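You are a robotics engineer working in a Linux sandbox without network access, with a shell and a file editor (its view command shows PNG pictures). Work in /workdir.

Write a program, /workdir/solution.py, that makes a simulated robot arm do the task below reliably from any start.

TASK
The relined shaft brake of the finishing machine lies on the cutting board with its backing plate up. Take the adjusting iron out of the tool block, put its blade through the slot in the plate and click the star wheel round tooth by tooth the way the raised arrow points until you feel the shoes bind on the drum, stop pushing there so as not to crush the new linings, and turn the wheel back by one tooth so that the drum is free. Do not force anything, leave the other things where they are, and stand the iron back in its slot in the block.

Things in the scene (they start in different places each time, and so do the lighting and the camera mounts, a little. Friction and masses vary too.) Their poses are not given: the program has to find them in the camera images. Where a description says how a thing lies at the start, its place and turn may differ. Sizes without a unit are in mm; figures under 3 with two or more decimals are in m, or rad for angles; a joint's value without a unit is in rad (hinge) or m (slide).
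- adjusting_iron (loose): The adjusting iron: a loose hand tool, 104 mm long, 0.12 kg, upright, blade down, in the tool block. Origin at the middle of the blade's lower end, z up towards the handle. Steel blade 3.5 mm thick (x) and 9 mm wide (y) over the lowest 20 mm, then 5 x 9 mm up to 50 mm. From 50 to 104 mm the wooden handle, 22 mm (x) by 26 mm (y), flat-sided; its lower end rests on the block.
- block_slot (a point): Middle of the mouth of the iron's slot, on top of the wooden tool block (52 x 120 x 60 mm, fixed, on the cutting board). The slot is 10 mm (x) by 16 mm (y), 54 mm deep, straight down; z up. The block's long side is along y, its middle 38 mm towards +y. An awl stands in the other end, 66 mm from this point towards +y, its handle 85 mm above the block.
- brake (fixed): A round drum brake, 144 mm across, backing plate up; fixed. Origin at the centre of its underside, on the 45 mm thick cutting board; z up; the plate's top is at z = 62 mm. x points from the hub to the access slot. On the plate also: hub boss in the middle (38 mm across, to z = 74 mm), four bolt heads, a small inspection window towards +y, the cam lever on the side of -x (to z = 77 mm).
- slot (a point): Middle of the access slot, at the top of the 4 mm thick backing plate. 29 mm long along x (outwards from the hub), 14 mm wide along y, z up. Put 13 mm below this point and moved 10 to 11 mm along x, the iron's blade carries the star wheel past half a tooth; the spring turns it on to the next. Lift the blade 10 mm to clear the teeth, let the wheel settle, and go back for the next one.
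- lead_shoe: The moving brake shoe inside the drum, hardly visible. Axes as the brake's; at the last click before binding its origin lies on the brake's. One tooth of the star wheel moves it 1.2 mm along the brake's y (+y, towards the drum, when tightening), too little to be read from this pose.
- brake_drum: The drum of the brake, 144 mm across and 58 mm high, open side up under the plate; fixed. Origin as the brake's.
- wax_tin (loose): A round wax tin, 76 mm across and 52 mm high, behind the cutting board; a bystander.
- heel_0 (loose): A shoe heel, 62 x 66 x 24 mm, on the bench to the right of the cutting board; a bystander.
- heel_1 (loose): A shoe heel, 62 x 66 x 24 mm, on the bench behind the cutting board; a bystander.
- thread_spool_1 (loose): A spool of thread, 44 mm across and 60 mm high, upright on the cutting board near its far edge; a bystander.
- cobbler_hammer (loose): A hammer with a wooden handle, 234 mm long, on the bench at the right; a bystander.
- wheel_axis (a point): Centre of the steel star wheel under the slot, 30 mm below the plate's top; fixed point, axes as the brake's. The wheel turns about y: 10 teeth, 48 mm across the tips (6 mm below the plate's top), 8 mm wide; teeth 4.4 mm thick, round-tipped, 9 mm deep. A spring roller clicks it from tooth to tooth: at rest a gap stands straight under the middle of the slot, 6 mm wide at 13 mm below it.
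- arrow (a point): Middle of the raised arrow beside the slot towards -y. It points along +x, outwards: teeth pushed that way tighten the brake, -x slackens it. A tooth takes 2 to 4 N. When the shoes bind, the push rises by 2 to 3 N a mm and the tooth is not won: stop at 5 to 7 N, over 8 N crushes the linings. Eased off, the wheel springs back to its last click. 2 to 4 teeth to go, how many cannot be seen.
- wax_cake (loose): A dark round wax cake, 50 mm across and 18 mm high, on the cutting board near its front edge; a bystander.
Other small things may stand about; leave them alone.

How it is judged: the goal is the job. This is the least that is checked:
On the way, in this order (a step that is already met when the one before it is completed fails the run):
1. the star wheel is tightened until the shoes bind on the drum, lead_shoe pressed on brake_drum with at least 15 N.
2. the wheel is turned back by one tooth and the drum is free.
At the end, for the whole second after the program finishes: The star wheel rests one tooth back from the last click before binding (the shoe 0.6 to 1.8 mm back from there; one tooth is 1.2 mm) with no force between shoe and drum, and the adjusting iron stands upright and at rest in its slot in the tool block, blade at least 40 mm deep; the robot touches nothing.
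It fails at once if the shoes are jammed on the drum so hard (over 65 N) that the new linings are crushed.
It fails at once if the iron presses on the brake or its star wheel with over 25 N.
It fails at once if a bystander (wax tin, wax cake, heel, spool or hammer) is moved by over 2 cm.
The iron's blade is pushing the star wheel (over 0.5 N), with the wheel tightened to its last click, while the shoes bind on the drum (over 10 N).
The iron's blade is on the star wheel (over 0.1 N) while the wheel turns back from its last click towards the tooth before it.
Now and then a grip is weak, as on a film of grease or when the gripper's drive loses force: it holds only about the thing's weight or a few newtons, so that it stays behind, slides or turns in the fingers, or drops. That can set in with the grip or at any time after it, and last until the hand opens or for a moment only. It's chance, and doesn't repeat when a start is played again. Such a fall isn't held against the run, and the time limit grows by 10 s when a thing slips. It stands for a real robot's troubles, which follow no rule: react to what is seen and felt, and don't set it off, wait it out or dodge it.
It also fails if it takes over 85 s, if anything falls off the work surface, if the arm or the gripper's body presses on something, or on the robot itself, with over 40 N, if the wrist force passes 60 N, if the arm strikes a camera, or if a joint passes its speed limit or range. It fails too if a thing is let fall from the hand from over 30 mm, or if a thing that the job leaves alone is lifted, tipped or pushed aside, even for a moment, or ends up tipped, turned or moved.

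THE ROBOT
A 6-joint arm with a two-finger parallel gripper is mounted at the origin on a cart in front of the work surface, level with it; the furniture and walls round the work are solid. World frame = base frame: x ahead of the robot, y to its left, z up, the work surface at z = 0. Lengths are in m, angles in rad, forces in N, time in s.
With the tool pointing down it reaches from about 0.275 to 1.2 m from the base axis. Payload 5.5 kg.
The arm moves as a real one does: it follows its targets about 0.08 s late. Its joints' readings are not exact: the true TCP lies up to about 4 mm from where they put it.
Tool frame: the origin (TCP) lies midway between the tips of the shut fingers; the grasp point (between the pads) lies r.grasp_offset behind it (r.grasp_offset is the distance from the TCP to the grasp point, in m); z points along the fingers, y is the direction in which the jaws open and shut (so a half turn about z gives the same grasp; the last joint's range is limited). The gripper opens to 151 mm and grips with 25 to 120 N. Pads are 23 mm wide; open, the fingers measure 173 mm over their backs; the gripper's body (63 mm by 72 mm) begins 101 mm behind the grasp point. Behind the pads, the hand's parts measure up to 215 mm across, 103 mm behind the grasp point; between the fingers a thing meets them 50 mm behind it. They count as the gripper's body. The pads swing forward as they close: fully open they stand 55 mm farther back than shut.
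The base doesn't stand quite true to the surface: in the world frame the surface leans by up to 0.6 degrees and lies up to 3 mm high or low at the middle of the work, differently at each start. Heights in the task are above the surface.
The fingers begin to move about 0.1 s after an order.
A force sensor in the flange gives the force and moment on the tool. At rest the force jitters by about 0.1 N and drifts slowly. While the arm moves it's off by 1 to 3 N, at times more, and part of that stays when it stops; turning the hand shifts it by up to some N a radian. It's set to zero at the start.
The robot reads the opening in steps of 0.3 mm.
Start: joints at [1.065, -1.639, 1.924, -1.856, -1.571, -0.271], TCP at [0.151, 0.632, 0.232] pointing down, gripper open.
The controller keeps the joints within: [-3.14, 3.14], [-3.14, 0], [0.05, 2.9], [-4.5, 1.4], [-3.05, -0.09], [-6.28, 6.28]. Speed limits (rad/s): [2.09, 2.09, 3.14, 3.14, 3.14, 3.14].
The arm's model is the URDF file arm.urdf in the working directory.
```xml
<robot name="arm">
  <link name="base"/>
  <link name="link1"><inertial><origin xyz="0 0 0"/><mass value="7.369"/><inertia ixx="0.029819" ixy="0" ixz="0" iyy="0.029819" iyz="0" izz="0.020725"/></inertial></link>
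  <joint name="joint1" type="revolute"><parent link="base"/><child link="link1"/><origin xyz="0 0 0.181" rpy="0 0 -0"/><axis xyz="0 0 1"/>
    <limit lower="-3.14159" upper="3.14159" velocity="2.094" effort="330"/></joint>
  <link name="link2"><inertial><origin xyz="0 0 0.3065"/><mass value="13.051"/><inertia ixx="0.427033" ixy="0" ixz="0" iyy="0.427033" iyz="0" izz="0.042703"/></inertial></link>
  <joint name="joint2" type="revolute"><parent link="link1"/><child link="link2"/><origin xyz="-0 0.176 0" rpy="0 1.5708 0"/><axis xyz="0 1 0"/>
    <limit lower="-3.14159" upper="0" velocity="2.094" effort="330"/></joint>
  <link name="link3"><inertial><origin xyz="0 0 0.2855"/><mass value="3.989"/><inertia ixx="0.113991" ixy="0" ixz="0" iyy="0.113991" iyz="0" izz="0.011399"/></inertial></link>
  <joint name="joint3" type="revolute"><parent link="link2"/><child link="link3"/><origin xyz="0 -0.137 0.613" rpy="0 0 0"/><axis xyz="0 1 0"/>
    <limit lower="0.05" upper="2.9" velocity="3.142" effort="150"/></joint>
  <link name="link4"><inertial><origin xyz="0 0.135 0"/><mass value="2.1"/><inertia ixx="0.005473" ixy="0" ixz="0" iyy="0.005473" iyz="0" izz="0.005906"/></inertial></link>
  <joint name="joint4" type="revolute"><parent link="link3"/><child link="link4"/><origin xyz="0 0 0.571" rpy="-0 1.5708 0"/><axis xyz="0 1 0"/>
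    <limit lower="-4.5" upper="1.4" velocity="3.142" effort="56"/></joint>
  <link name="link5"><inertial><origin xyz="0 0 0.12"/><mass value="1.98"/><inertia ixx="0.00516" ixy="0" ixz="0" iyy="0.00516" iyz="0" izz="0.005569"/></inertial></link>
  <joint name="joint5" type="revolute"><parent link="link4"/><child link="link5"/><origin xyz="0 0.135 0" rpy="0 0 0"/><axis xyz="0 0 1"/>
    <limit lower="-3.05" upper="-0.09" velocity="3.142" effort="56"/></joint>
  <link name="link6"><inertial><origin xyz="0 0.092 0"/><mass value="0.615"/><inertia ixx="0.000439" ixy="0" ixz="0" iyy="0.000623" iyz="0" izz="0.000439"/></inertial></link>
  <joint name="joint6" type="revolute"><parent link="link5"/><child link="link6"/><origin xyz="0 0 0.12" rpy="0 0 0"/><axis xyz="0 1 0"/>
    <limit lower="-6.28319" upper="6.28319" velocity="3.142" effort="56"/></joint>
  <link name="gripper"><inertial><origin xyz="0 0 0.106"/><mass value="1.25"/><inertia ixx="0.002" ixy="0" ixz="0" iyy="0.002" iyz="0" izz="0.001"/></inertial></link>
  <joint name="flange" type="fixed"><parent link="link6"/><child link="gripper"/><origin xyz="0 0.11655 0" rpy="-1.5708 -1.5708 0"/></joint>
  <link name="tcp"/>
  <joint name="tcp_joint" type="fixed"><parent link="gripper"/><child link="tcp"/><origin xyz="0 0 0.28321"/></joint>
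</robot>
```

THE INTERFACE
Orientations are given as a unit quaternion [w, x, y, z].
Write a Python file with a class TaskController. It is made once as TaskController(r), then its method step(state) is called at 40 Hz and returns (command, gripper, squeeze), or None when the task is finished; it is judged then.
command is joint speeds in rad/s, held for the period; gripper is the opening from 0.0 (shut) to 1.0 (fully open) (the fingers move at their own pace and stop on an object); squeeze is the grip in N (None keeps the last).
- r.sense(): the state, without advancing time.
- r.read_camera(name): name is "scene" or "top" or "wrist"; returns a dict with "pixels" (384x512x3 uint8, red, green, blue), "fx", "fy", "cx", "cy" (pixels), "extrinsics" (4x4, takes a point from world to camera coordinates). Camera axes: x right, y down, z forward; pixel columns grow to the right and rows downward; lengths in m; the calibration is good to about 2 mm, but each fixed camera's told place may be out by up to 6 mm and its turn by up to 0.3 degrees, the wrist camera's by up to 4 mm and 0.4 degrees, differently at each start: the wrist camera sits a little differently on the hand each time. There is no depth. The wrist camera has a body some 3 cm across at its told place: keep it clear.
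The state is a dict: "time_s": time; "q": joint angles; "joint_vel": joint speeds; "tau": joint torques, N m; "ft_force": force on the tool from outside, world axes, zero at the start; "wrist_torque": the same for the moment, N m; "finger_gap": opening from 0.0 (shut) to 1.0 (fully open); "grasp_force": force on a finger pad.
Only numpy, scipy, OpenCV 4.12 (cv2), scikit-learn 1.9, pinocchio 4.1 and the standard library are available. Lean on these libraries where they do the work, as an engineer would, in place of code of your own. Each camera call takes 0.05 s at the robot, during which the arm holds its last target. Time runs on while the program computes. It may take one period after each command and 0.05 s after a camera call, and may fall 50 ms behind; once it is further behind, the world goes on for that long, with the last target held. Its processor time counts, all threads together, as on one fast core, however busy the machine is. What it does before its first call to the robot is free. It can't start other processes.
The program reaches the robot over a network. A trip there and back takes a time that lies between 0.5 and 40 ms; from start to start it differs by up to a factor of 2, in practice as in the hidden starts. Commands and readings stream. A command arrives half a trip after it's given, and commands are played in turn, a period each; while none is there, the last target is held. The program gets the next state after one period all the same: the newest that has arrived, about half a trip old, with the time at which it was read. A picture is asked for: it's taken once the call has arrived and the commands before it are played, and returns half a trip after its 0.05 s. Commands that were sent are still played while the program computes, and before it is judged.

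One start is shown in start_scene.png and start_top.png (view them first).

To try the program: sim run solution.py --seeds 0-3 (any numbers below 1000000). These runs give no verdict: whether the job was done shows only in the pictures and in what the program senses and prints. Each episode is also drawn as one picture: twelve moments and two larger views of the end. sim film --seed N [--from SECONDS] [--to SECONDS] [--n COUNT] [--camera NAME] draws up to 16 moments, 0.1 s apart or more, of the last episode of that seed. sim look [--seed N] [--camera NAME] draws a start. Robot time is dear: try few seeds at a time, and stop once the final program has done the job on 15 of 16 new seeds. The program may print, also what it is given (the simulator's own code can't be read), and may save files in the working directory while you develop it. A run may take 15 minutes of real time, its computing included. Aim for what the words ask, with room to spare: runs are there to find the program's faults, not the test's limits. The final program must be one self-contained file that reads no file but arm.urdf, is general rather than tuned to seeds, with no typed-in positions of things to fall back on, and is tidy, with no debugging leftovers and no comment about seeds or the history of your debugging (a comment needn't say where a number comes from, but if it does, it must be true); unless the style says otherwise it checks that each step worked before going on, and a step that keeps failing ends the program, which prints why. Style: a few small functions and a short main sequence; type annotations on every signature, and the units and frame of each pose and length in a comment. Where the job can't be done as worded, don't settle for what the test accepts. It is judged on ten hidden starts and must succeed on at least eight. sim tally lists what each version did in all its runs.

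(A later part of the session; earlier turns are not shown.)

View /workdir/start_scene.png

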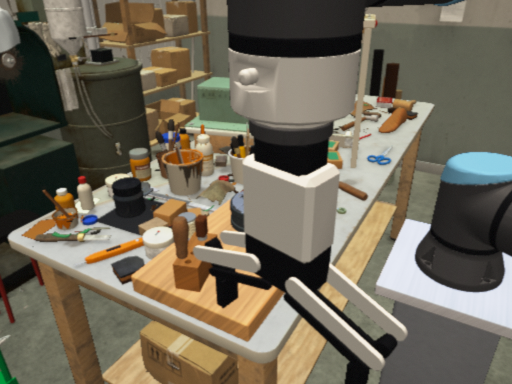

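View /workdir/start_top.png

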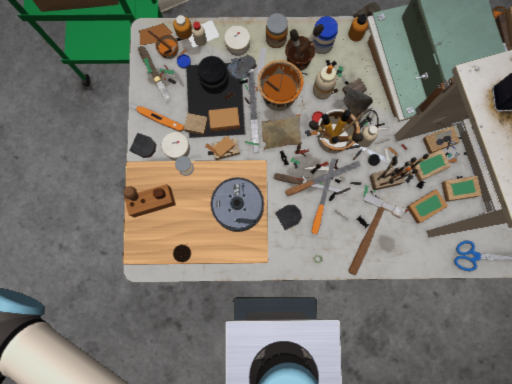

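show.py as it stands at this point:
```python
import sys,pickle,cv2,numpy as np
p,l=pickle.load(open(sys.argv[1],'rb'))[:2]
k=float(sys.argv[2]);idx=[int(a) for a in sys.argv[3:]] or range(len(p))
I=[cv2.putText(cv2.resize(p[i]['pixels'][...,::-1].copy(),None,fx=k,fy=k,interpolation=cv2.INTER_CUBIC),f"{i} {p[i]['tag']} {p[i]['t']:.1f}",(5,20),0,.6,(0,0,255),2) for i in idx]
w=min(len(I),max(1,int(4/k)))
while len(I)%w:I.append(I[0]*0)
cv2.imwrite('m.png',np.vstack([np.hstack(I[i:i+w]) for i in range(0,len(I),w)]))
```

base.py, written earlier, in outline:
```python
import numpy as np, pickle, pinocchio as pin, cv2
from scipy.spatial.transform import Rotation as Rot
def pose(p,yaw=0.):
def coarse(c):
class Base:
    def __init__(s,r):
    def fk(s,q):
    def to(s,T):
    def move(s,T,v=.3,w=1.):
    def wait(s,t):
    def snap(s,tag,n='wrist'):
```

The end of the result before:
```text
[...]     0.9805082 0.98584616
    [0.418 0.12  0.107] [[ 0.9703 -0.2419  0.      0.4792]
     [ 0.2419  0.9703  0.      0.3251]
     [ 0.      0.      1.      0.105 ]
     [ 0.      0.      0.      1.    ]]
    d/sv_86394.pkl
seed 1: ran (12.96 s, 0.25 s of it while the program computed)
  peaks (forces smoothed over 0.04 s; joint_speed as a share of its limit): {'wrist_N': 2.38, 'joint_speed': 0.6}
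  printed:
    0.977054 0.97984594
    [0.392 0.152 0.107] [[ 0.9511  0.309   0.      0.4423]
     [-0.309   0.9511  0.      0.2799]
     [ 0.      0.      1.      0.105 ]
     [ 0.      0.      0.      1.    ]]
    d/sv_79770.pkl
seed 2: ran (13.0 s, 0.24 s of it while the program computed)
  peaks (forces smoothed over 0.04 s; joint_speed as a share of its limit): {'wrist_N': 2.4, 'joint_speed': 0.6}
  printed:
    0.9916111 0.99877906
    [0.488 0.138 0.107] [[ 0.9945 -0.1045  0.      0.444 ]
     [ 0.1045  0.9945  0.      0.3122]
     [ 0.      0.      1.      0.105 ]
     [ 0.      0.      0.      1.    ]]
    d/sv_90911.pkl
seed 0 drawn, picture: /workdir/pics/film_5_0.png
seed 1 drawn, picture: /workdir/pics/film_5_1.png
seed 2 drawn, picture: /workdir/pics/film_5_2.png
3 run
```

```bash
cd /workdir; python3 show.py d/sv_86394.pkl 2 1 2 3 5 6 8; cp m.png m2.png;  python3 show.py d/sv_79770.pkl 2 1 3 5 7 9 10
```

View /workdir/m2.png

View /workdir/m.png

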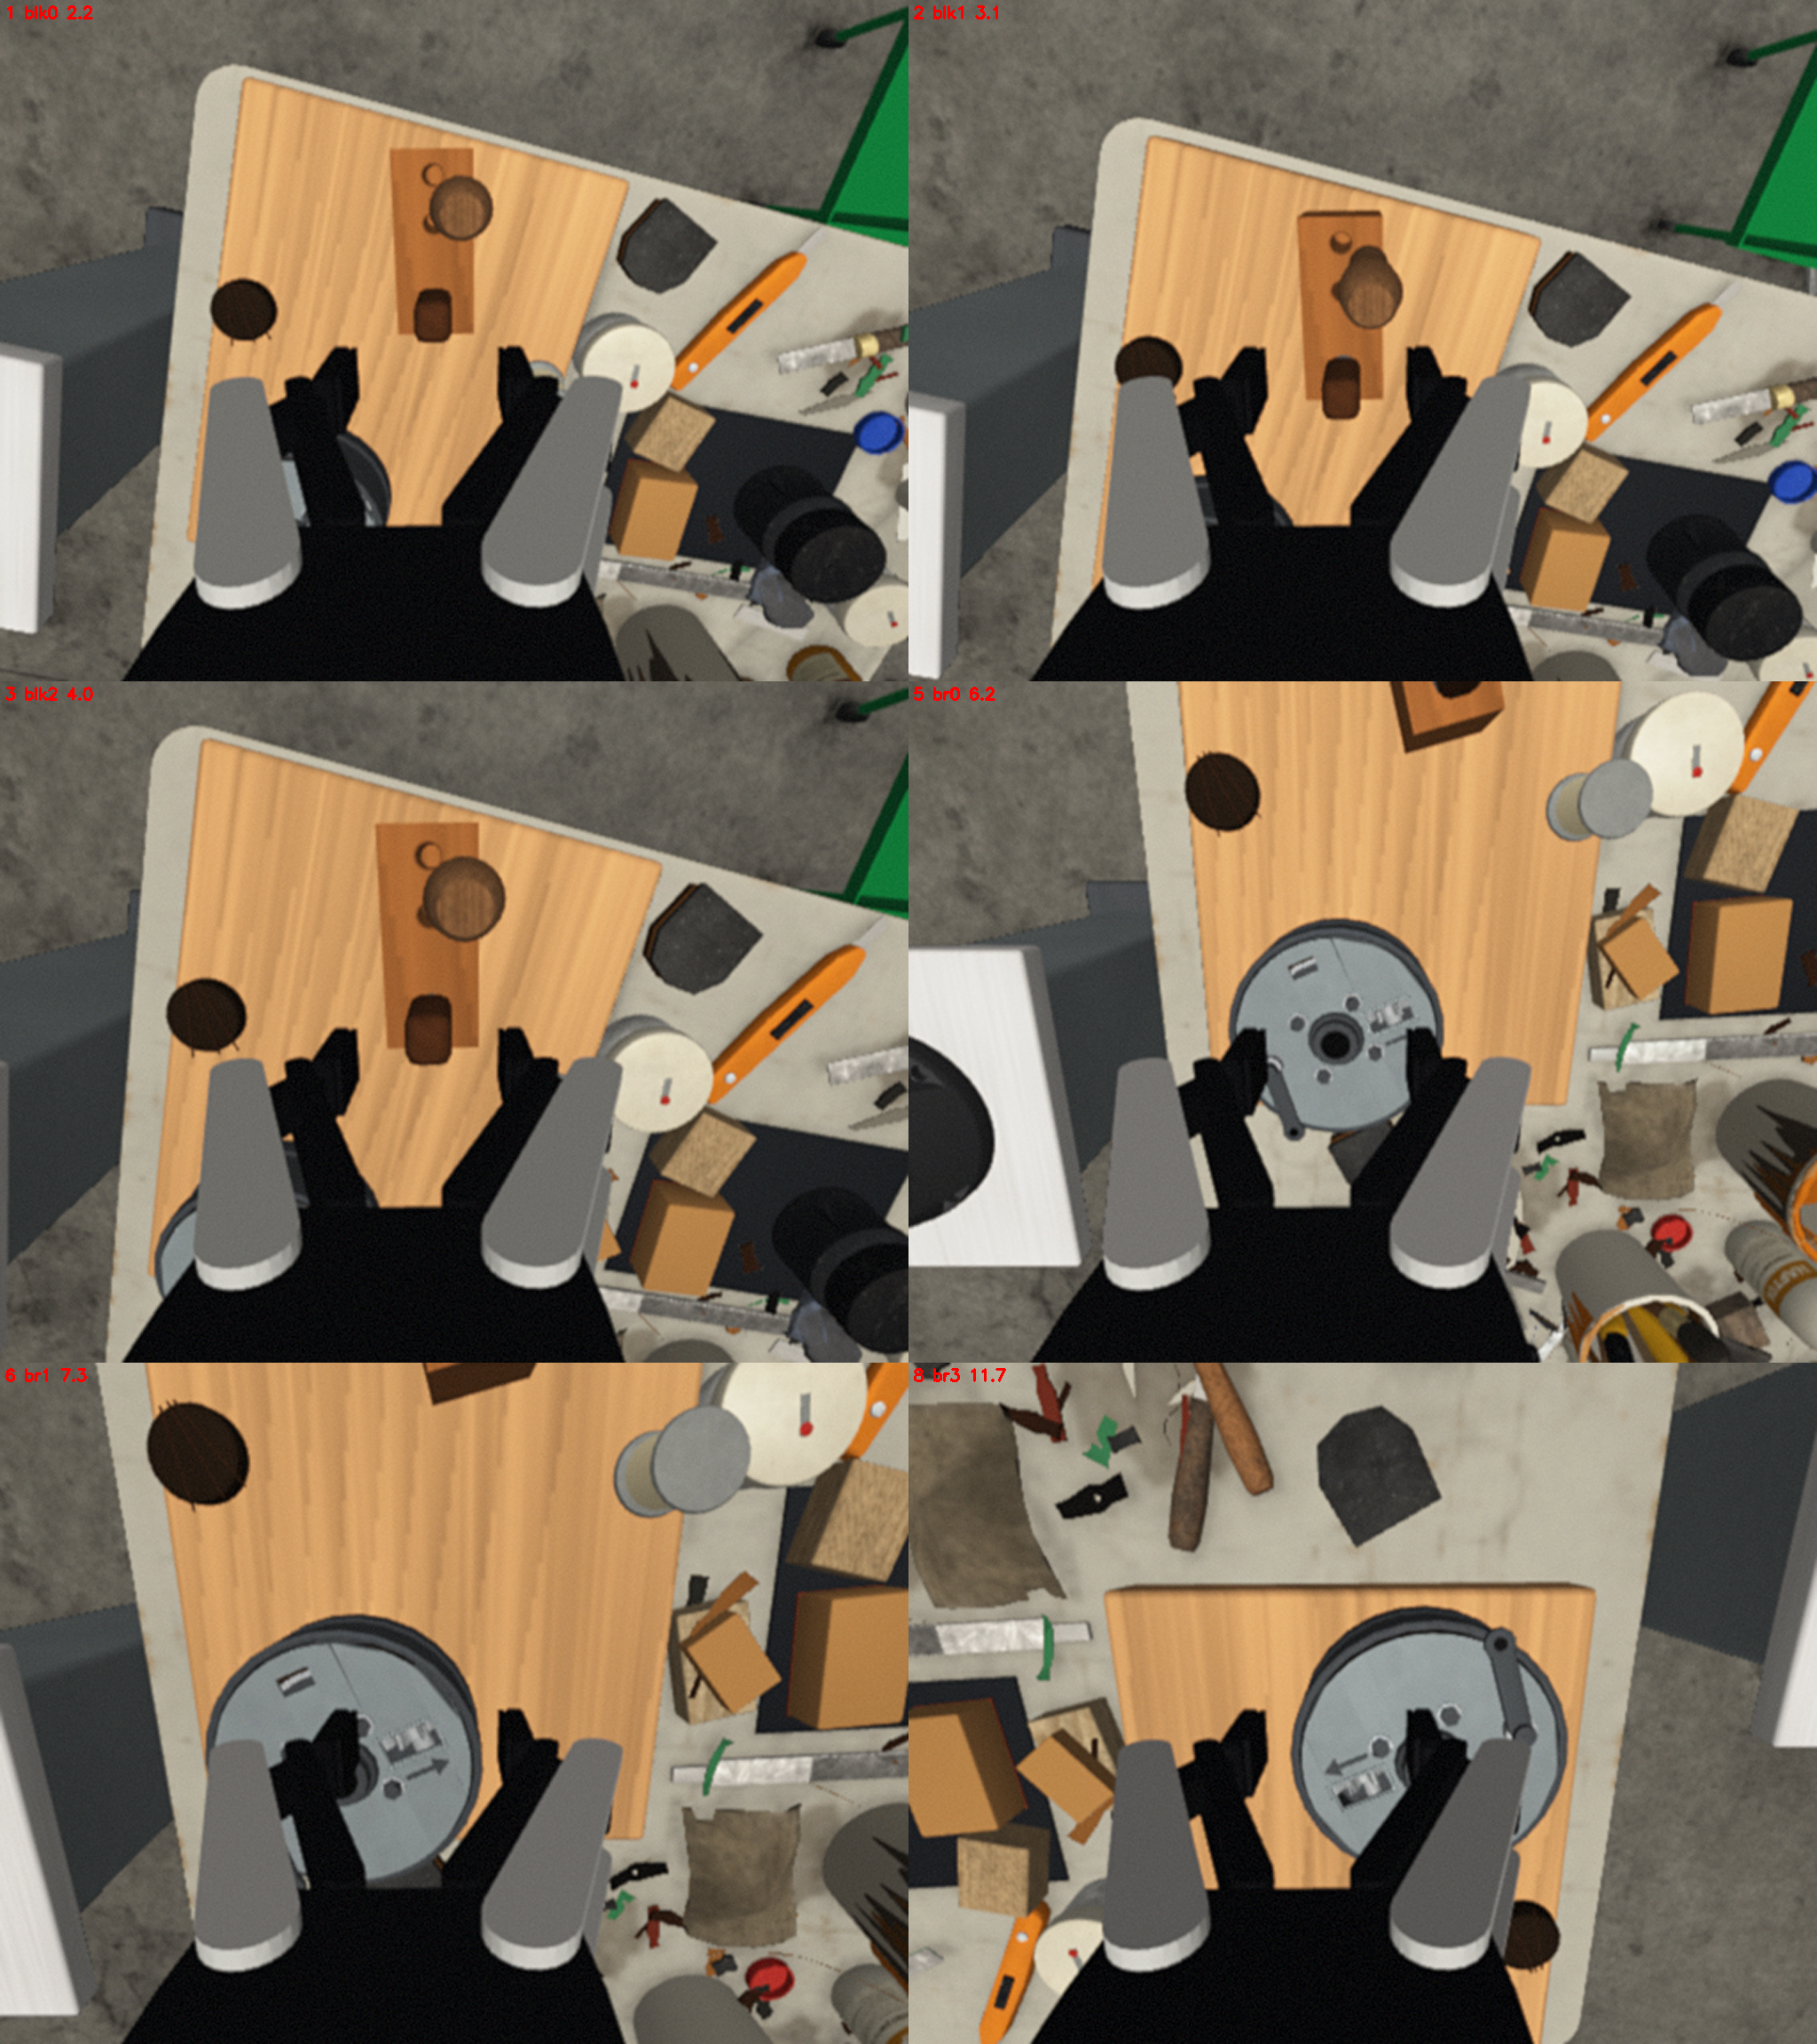

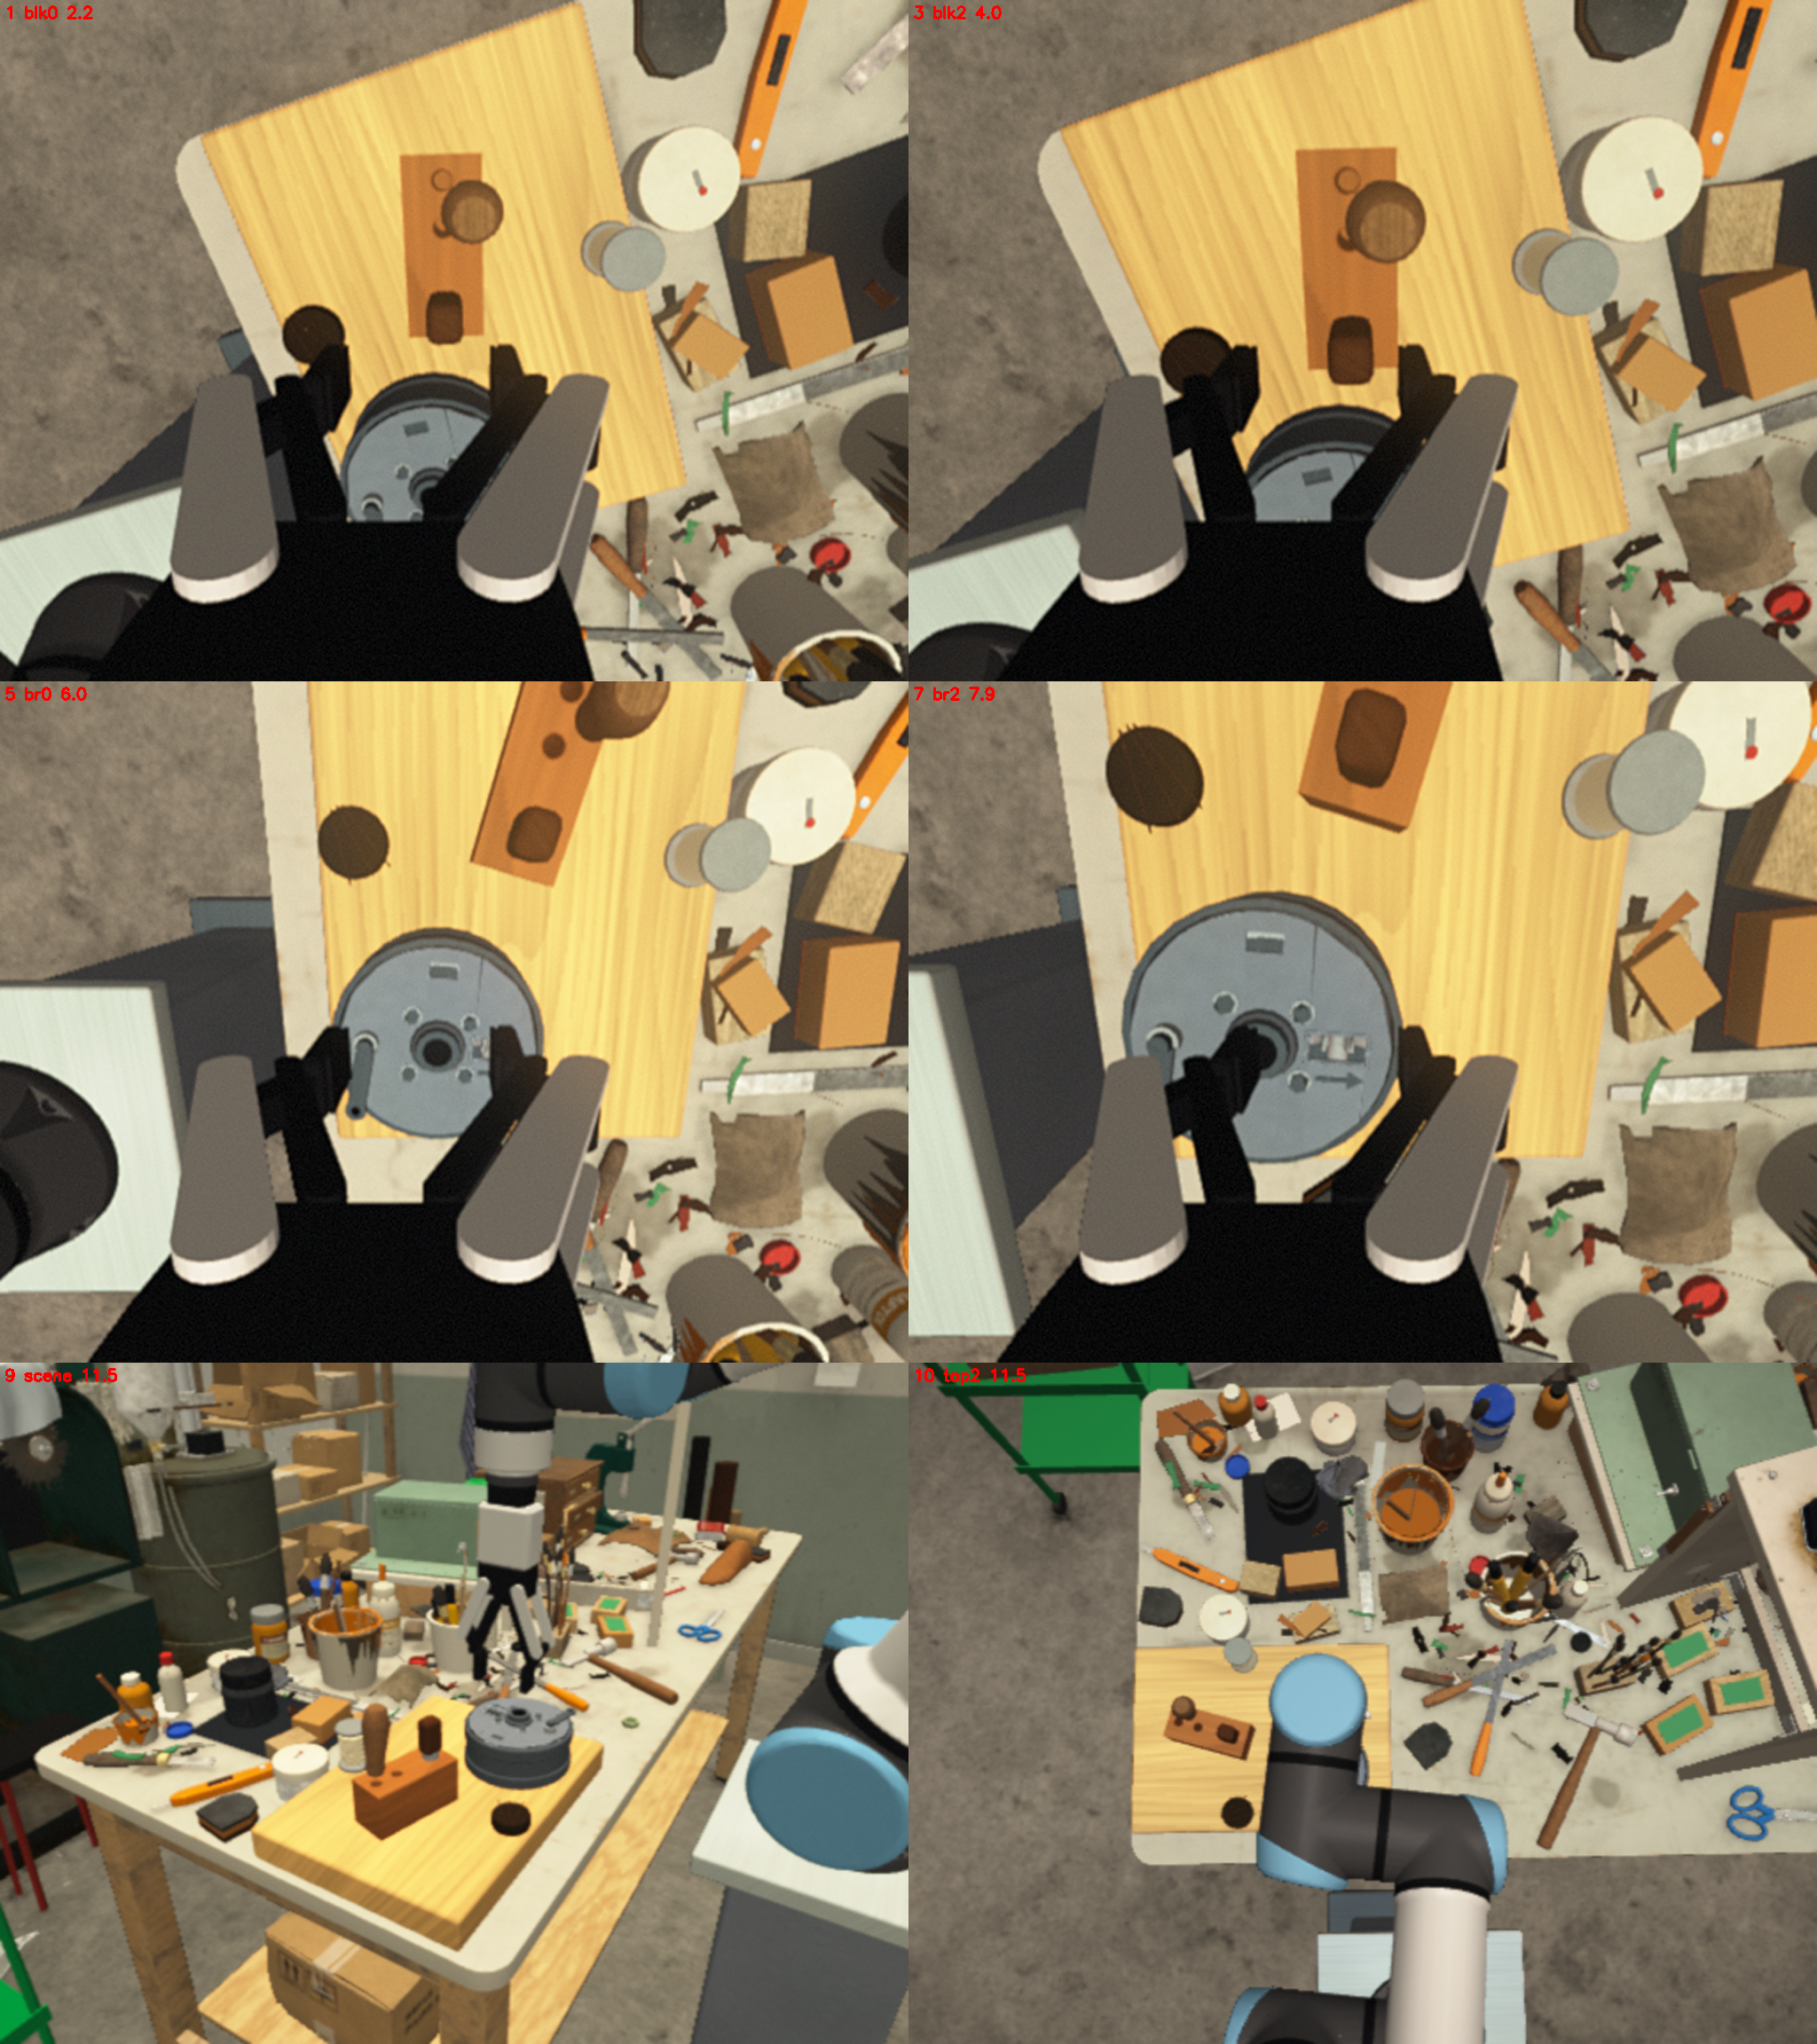

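```bash
cd /workdir; cat > t2.py <<'E'
from base import *
import glob
rows=[]
for f in sorted(glob.glob('d/sv_*')):
    p,l=pickle.load(open(f,'rb'));b,blk=coarse(p[0]);out=[]
    for c in (p[5],p[7],p[8]):
        print((c['tcp']-c['cmd'])[:3,3]*1e3,(np.linalg.inv(c['tcp'])@np.linalg.inv(c['extrinsics']))[:3,3])
        X,Y=np.meshgrid(np.arange(-.08,.08,.00025),np.arange(.08,-.08,-.00025))
        P=np.stack([X+b[0],Y+b[1],0*X+.107,0*X+1],-1)@np.array(c['extrinsics']).T
        u=(c['fx']*P[...,0]/P[...,2]+c['cx']).astype('f');v=(c['fy']*P[...,1]/P[...,2]+c['cy']).astype('f')
        out.append(cv2.remap(c['pixels'][...,::-1].copy(),u,v,cv2.INTER_CUBIC))
    rows.append(np.hstack(out))
cv2.imwrite('m.png',np.vstack(rows))
for e in l[::10]:print(round(e['time_s'],3),e['ft_force'],e['wrist_torque'],(e['q']-e['qc'])[:3],e['finger_gap'])
E
python3 t2.py
```

View /workdir/m.png

```text
0.977054 0.97984594
[-0.0005 -0.0058  0.0034] [ 0.0803  0.0119 -0.2237]
[ 0.0014 -0.0074  0.0023] [ 0.0803  0.0119 -0.2237]
[-0.0002 -0.0011 -0.0003] [ 0.0803  0.0119 -0.2237]
0.9805082 0.98584616
[ 0.0007 -0.0041  0.0011] [ 0.0803  0.0119 -0.2237]
[ 0.0033 -0.0061  0.0019] [ 0.0803  0.0119 -0.2237]
[ 0.002  -0.001   0.0008] [ 0.0803  0.0119 -0.2237]
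0.9916111 0.99877906
[ 0.0052 -0.0072  0.0039] [ 0.0803  0.0119 -0.2237]
[ 0.0032 -0.0078  0.0034] [ 0.0803  0.0119 -0.2237]
[ 0.0023 -0.0031  0.0016] [ 0.0803  0.0119 -0.2237]
0.0 [0. 0. 0.] [-0.0002  0.0019  0.0014] [0. 0. 0.] 1.0003846153846154
0.542 [-0.8804  1.1169  0.238 ] [ 0.2355  0.1854 -0.0117] [ 0.0148  0.0092 -0.0083] 0.8908090185676394
0.792 [-1.5849  0.9087  1.0468] [0.2556 0.2347 0.0007] [ 0.051   0.0255 -0.0211] 0.5945490716180372
1.042 [-1.1201  0.2969  1.1078] [0.0416 0.0351 0.0077] [ 0.0767  0.0219 -0.0161] 0.39974801061007964
1.292 [ 2.0318 -3.0425  0.3196] [-0.191  -0.1596 -0.0021] [ 0.063   0.0036 -0.0023] 0.39974801061007964
1.542 [ 1.13   -0.5919 -1.3256] [-0.2872 -0.2483  0.0029] [ 0.0236 -0.0022  0.0017] 0.39974801061007964
1.792 [-0.2355  0.1049 -0.6993] [-0.0502 -0.037   0.004 ] [0.0002 0.0001 0.    ] 0.39974801061007964
2.042 [-0.2416  0.6466 -0.609 ] [-0.0012  0.0171  0.015 ] [-0.  0. -0.] 0.39974801061007964
2.342 [ 0.1592 -1.8107  1.1481] [-0.34   -0.0372  0.0008] [-0.0131 -0.0081 -0.0006] 0.39974801061007964
2.592 [ 0.0691  2.0388 -0.622 ] [0.363  0.0519 0.004 ] [-0.008  -0.0055  0.0004] 0.39974801061007964
2.842 [ 0.4996 -0.4702  0.2653] [ 0.0104  0.0037 -0.0061] [0.0001 0.0001 0.    ] 0.39974801061007964
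3.142 [ 0.2111 -0.2538  0.7857] [ 0.0671  0.0293 -0.0003] [ 0.0016  0.0004 -0.0023] 0.39974801061007964
3.392 [ 0.2546 -0.0625  1.1308] [0.0029 0.0091 0.0091] [ 0.0194  0.0025 -0.0237] 0.39974801061007964
3.642 [ 0.3156 -0.1844  0.418 ] [-0.084  -0.0075  0.0038] [ 0.0003  0.0002 -0.0001] 0.39974801061007964
3.892 [0.2133 0.4785 0.5393] [-0.0073  0.0197 -0.0012] [-0.  0.  0.] 0.39974801061007964
4.192 [-0.3301  0.7688 -1.8759] [-0.0191  0.0347  0.0003] [-0.      0.007   0.0141] 0.39974801061007964
4.442 [0.2996 0.4267 1.8563] [-0.0247  0.0143  0.0007] [0.     0.0014 0.0036] 0.39974801061007964
4.692 [0.5699 0.2982 0.2178] [ 0.0114  0.0226 -0.0015] [-0. -0. -0.] 0.39974801061007964
4.992 [-0.1555  1.3279 -0.492 ] [0.1317 0.0556 0.0155] [ 0.0041  0.0013 -0.0008] 0.39974801061007964
5.242 [-0.263   2.7282 -0.8029] [ 0.2822  0.0981 -0.0034] [ 0.045   0.0105 -0.0067] 0.39974801061007964
5.492 [-0.3728 -0.7131 -0.1908] [-0.2999 -0.0863  0.0202] [ 0.0374  0.0035 -0.002 ] 0.39974801061007964
5.742 [ 0.5952 -0.4957  0.3046] [-0.1335 -0.0315  0.0015] [ 0.0007  0.0001 -0.0001] 0.39974801061007964
5.992 [-0.0927  0.2463  0.5877] [ 0.0008 -0.0038  0.0012] [-0. -0. -0.] 0.39974801061007964
6.292 [-0.6487 -0.1839  1.9693] [-0.0116  0.1662  0.0049] [-0.     -0.009  -0.0054] 0.39974801061007964
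6.542 [ 2.2314 -0.3898 -0.0611] [-0.0059 -0.0559 -0.0002] [-0.0001 -0.0283 -0.0111] 0.39974801061007964
6.792 [ 1.0528  0.3723 -0.8693] [-0.021  -0.0515 -0.0018] [-0.0001 -0.0006  0.0001] 0.39974801061007964
7.042 [ 0.1145 -0.3781  0.2   ] [-0.0043  0.0027 -0.0058] [-0.  0.  0.] 0.39974801061007964
7.342 [-1.2268  2.8445 -0.3359] [0.3363 0.0298 0.0113] [ 0.0148  0.0043 -0.0034] 0.39974801061007964
7.592 [ 0.2202 -0.8434  0.6863] [-0.2171  0.0142  0.01  ] [ 0.0016  0.0005 -0.0004] 0.39974801061007964
7.842 [-0.4775  0.1862 -0.5169] [0.006  0.0433 0.0142] [-0. -0.  0.] 0.39974801061007964
8.15 [ 0.4611  0.2778 -0.1307] [-0.0142  0.0242  0.0047] [ 0.  0. -0.] 0.39974801061007964
8.4 [ 0.5368  0.5603 -0.1097] [-0.0063  0.0294 -0.0079] [ 0.0004  0.0001 -0.0001] 0.39974801061007964
8.65 [ 0.628   0.135  -0.0519] [0.0073 0.0101 0.0037] [ 0.001   0.0002 -0.0002] 0.39974801061007964
8.9 [ 0.6071  1.2286 -0.0349] [-0.0216  0.0414  0.0058] [ 0.0016  0.0004 -0.0003] 0.39974801061007964
9.15 [ 1.0257 -0.1185 -0.7387] [-0.0107  0.0217 -0.0042] [ 0.0021  0.0005 -0.0004] 0.39974801061007964
9.4 [-0.0774  2.0588  0.6863] [-0.0124  0.0174  0.0245] [ 0.0024  0.0006 -0.0004] 0.39974801061007964
9.65 [0.5567 0.3437 0.4589] [-0.0166  0.0192 -0.0039] [ 0.0025  0.0006 -0.0004] 0.39974801061007964
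9.9 [-1.1792  1.1452 -0.0836] [-0.0383  0.0103  0.0063] [ 0.0024  0.0005 -0.0004] 0.39974801061007964
10.15 [-2.1092  1.4232 -0.5188] [-0.0379 -0.0064  0.0067] [ 0.002   0.0004 -0.0003] 0.39974801061007964
10.4 [-2.64    1.2785 -0.1588] [-0.0282  0.0329  0.0078] [ 0.0015  0.0003 -0.0002] 0.39974801061007964
10.65 [-1.1692  1.4925 -0.5196] [-0.0084  0.0292 -0.0028] [ 0.0008  0.0002 -0.0001] 0.39974801061007964
10.9 [-1.8268  0.6648  0.4738] [ 0.0081  0.0089 -0.0145] [ 0.0003  0.0001 -0.0001] 0.39974801061007964
11.15 [-1.8563  0.7266 -0.51  ] [ 0.0066  0.0025 -0.0036] [ 0.  0. -0.] 0.39974801061007964
11.4 [-1.5602  0.8521  0.0326] [-0.0182 -0.0043 -0.0194] [-0. -0. -0.] 0.39974801061007964
```

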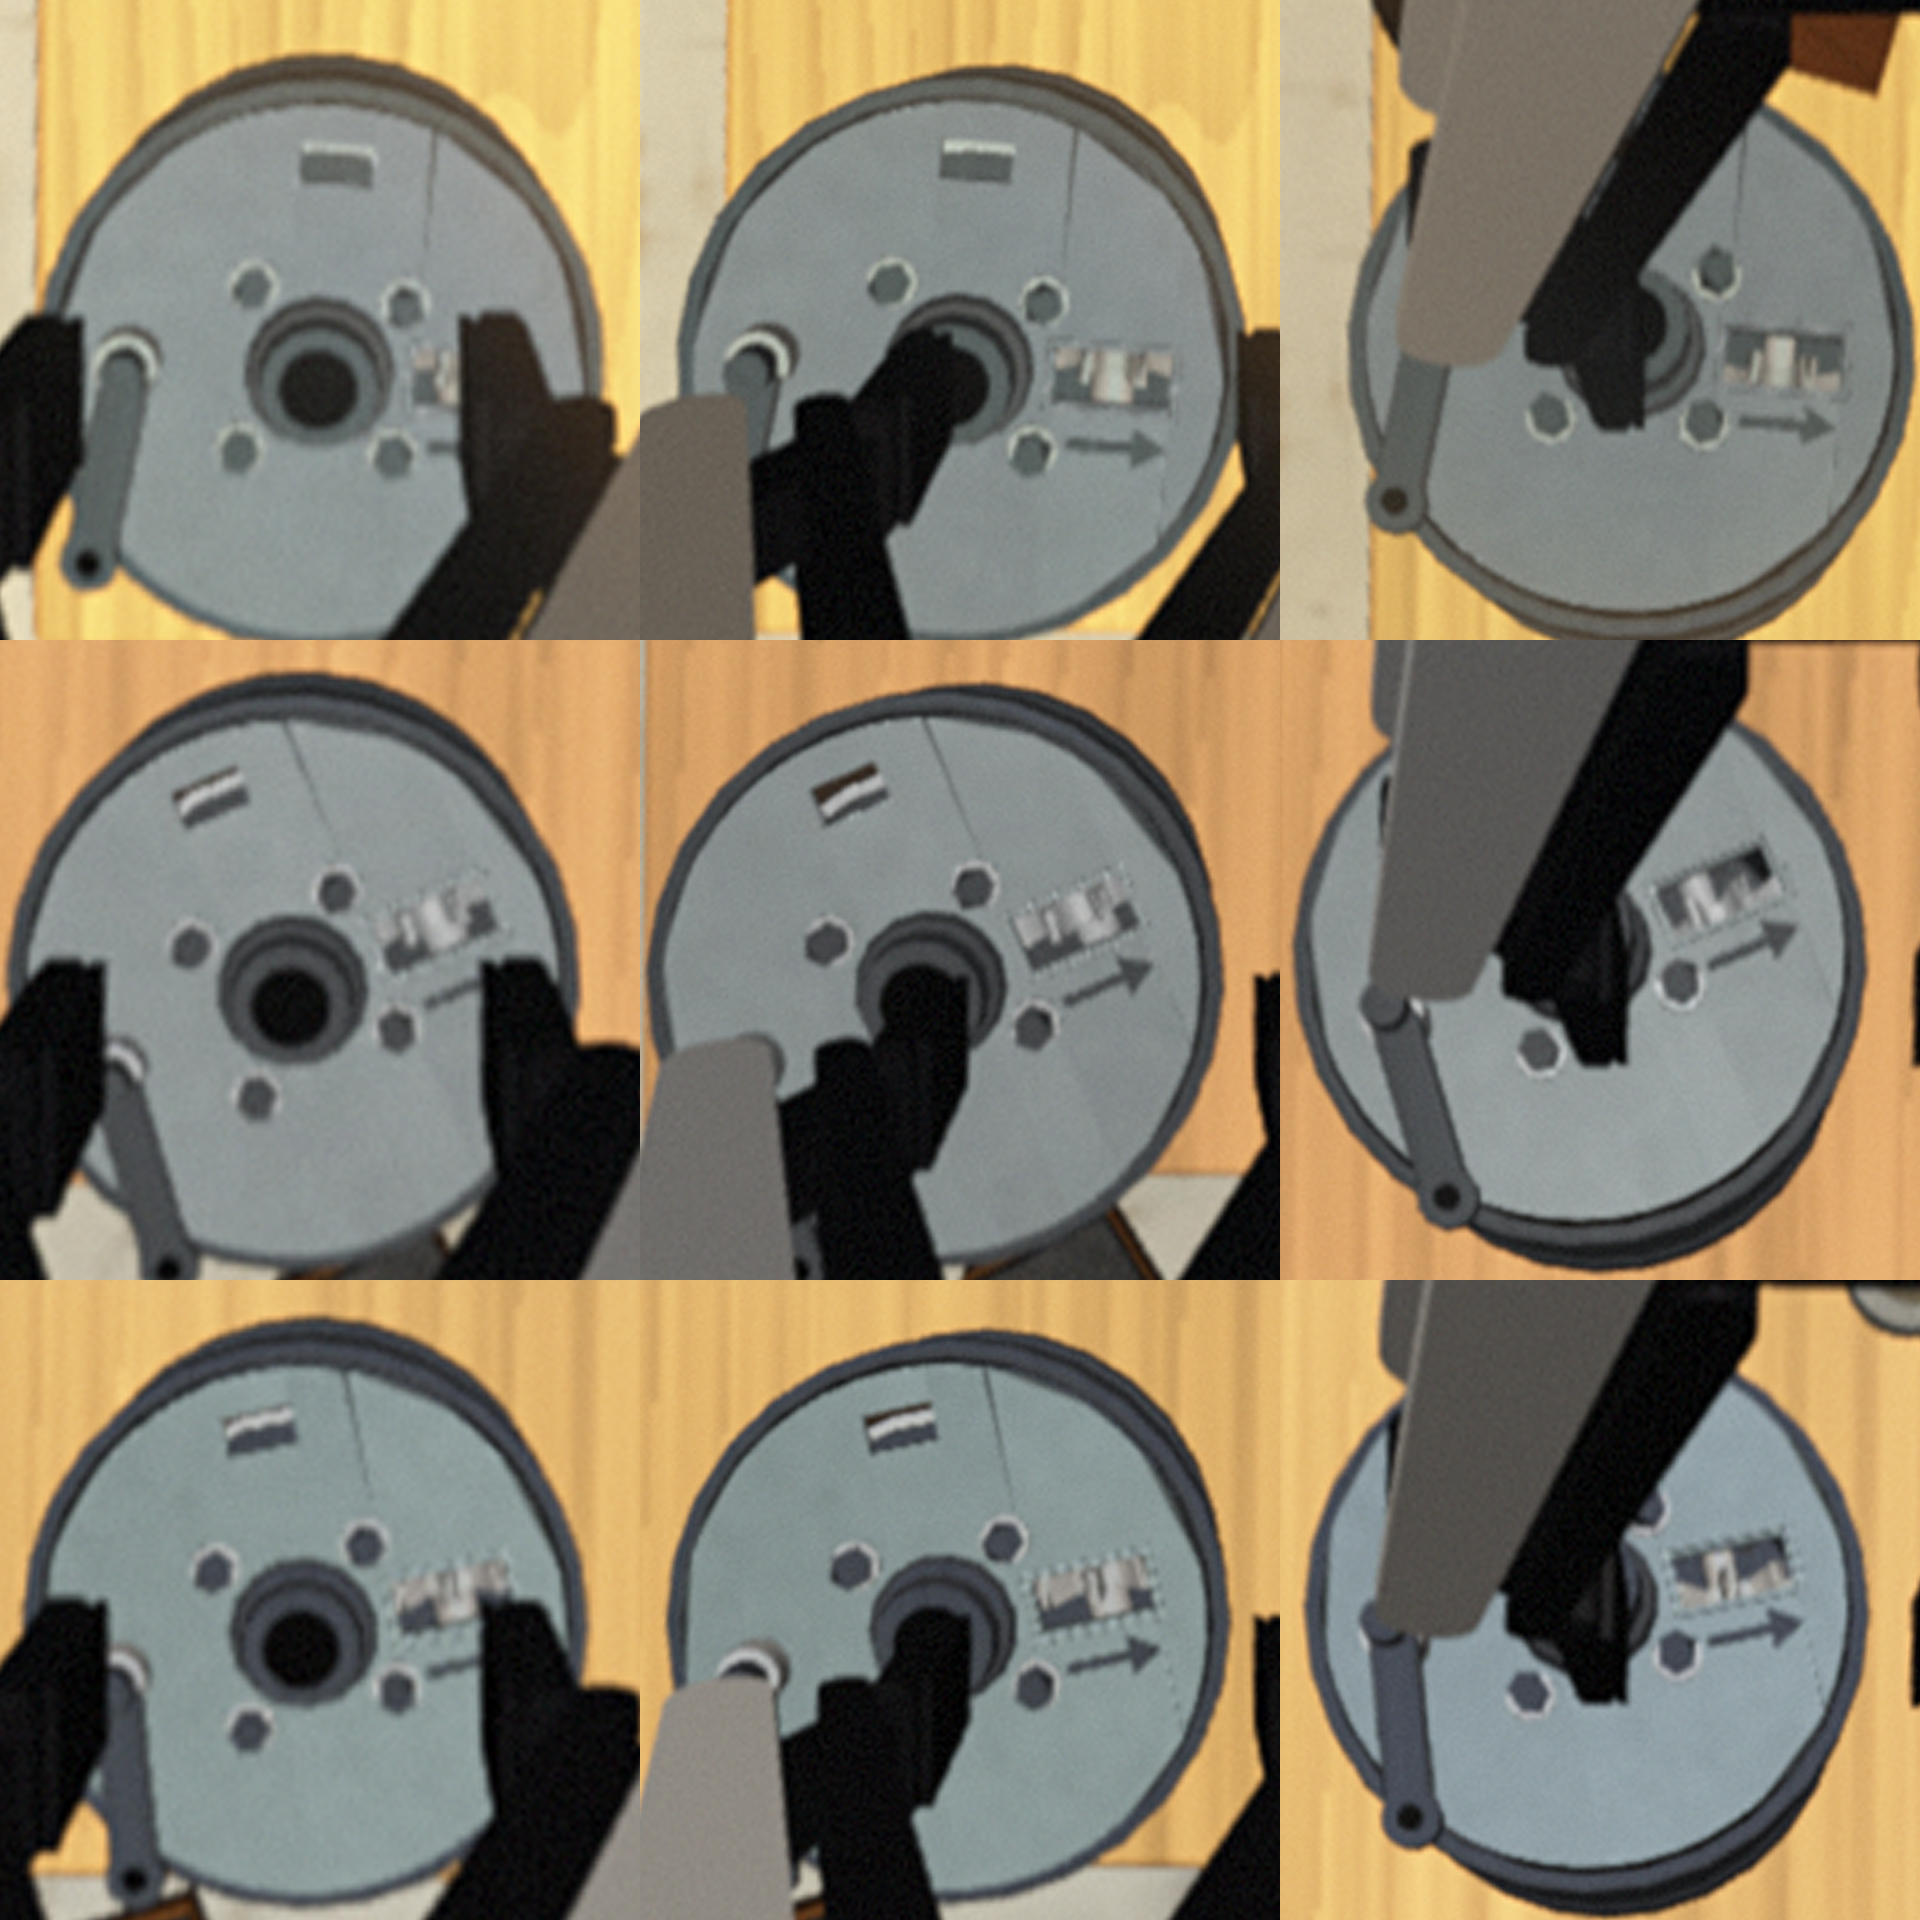

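```bash
cd /workdir; cat > vis.py <<'E'
from base import *
from scipy.optimize import least_squares
from scipy.ndimage import map_coordinates
def ap(T,p): return p@T[:3,:3].T+T[:3,3]
def nudge(v):
    T=np.eye(4);T[:3,3]=v[:3];T[:3,:3]=pin.exp3(np.array(v[3:],float));return T
def proj(c,P,M=np.eye(4)):
    p=ap(M@c['extrinsics'],P);return p[...,:2]/p[...,2:]*[c['fx'],c['fy']]+[c['cx'],c['cy']]
def samp(c,P,M=np.eye(4)):
    return cv2.remap(c['pixels'].astype('f'),proj(c,P,M).astype('f'),None,cv2.INTER_CUBIC)
def grid(h,s):
    a=np.arange(-round(h/s),round(h/s)+1)*s;X,Y=np.meshgrid(a,a);return np.stack([X,Y,0*X],-1)
MARKS=np.array([[0,0,12,9.5],[20,18.7,4,4.2],[-18.3,20.3,4,4.2],[-18.3,-20.3,4,4.2],[20,-18.7,4,4.2]])/1e3
def disc(c,p,r,reach,M=np.eye(4)):
    s=.00025 if reach<.01 else .001
    t=np.clip((np.linalg.norm(grid(r+.002,s),axis=-1)-r)/.0012,-.5,.5).astype('f')
    g=samp(c,p+grid(r+.002+reach,s),M).mean(-1)
    sc=cv2.matchTemplate(np.log(np.maximum(g,0)+20),t,cv2.TM_CCOEFF_NORMED)
    _,v,_,l=cv2.minMaxLoc(sc)
    return p+np.r_[(np.array(l)-(len(sc)-1)/2)*s,0],v
def marks(c,hub):
    b,v=disc(c,hub+MARKS[0,:3],MARKS[0,3],.02);b=b-MARKS[0,:3]
    dark=np.r_[MARKS[1:,:3],[[.032,-.017,.001],[.047,-.017,.001],[0,.05,0],[-.05,-.025,.015]]]
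    ys=np.radians(np.arange(-180,180,1.))
    g=samp(c,np.array([ap(pose(b,y),dark) for y in ys])).mean((1,2))
    T=pose(b,ys[cv2.GaussianBlur(g,(0,0),2).argmin()])
    f=[disc(c,ap(T,m[:3]),m[3],.003) for m in MARKS]
    return T,proj(c,np.array([x[0] for x in f])),np.array([x[1] for x in f])
def fit_brake(cs,hub):
    o=[marks(c,hub) for c in cs];T0=o[0][0]
    for x in o:print(x[2],np.degrees(np.arctan2(x[0][1,0],x[0][0,0])))
    sg=np.array([.02,.02,.005,.006,.006,.1,.0025,.0025,.0025,.004,.004,.004])
    def res(x):
        v=x*sg;return np.r_[np.concatenate([(proj(c,ap(T0@nudge(v[:6]),MARKS[:,:3]),nudge(v[6:]))-a[1]).ravel() for c,a in zip(cs,o)])/.25,x]
    r=least_squares(res,np.zeros(12));v=r.x*sg;print('rms',r.fun[:-12].std()*.25,v*1e3)
    return T0@nudge(v[:6]),nudge(v[6:])
def fit_block(cs,T,M):
    pts=[];nr=[]
    for sx in(-1,1):
        for y in np.linspace(-.017,.093,23):pts.append([sx*.026,y,0]);nr.append([sx,0,0])
        for x in np.linspace(-.022,.022,15):pts.append([x,.038+sx*.06,0]);nr.append([0,sx,0])
    pts=np.array(pts);nr=np.array(nr,float)
    for reach in(.012,.004,.002):
        off=np.arange(-reach-.001,reach+.001,.0001);obs=[]
        for c in cs:
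            P=ap(T,pts[:,None]+nr[:,None]*off[:,None]);g=samp(c,P,M)[...,1]
            d=g[:,20:]-g[:,:-20];i=d.argmax(1)+10;e=proj(c,P[np.arange(len(P)),i],M);n=proj(c,P[:,-1],M)-proj(c,P[:,0],M)
            obs.append((e,n/np.linalg.norm(n,axis=1,keepdims=True)))
        sg=np.array([.02,.02,.005,.003,.003,.1])
        def res(x):return np.r_[np.concatenate([((proj(c,ap(T@nudge(x*sg),pts),M)-e)*n).sum(1) for c,(e,n) in zip(cs,obs)]),x]
        r=least_squares(res,np.zeros(6),loss='cauchy',f_scale=reach*200);T=T@nudge(r.x*sg)
    print('block inl',np.mean(abs(r.fun[:-6])<.6),np.median(abs(r.fun)),T[:3,3],Rot.from_matrix(T[:3,:3]).as_euler('xyz',True))
    return T
E
cat > t3.py <<'E'
from vis import *
import glob
for f in sorted(glob.glob('d/sv_*')):
    p,l=pickle.load(open(f,'rb'));b,blk=coarse(p[0]);print(blk[:3,3])
    print(marks(p[5],b)[2])
    for cs in([p[1]],[p[3]],[p[4]],[p[1],p[3]]):fit_block(cs,blk,np.eye(4))
E
python3 t3.py
```

```text
0.977054 0.97984594
[0.4423 0.2799 0.105 ]
[0.9667 0.8372 0.8995 0.9235 0.9017]
block inl 0.8421052631578947 0.1293548801118503 [0.4449 0.2724 0.1055] [  0.004   -0.0036 -16.5188]
block inl 0.8421052631578947 0.10941970917120739 [0.4451 0.2729 0.1061] [ -0.0122   0.0003 -16.5511]
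block inl 0.8157894736842105 0.12958654044312423 [0.4449 0.2725 0.1059] [ -0.0173  -0.0123 -16.5251]
block inl 0.8486842105263158 0.1950960075735078 [0.445  0.2727 0.106 ] [  0.0032  -0.0045 -16.5394]
0.9805082 0.98584616
[0.4792 0.3251 0.105 ]
[0.9626 0.938  0.9349 0.9172 0.925 ]
block inl 0.8421052631578947 0.11891289848792905 [0.478  0.3216 0.1103] [ 0.0004  0.0055 14.6672]
block inl 0.8552631578947368 0.10447553894698983 [0.4785 0.3222 0.111 ] [ 0.0008  0.0009 14.7663]
block inl 0.881578947368421 0.11182183501616735 [0.4783 0.3218 0.1117] [-0.0016  0.012  14.6269]
block inl 0.8157894736842105 0.2983353561541291 [0.4784 0.3219 0.1107] [ 0.0065  0.0023 14.7588]
0.9916111 0.99877906
[0.444  0.3122 0.105 ]
[0.9485 0.933  0.9332 0.9359 0.9306]
block inl 0.881578947368421 0.12764526397197978 [0.441  0.3077 0.105 ] [-0.0032  0.0093  4.8738]
block inl 0.8289473684210527 0.1275610671846442 [0.4409 0.308  0.1059] [0.0189 0.0073 4.8896]
block inl 0.8552631578947368 0.10048906588469816 [0.4409 0.3078 0.1056] [-0.0038  0.0124  4.8295]
block inl 0.8486842105263158 0.173641456184092 [0.4409 0.3079 0.1056] [0.0253 0.0213 4.8466]
```

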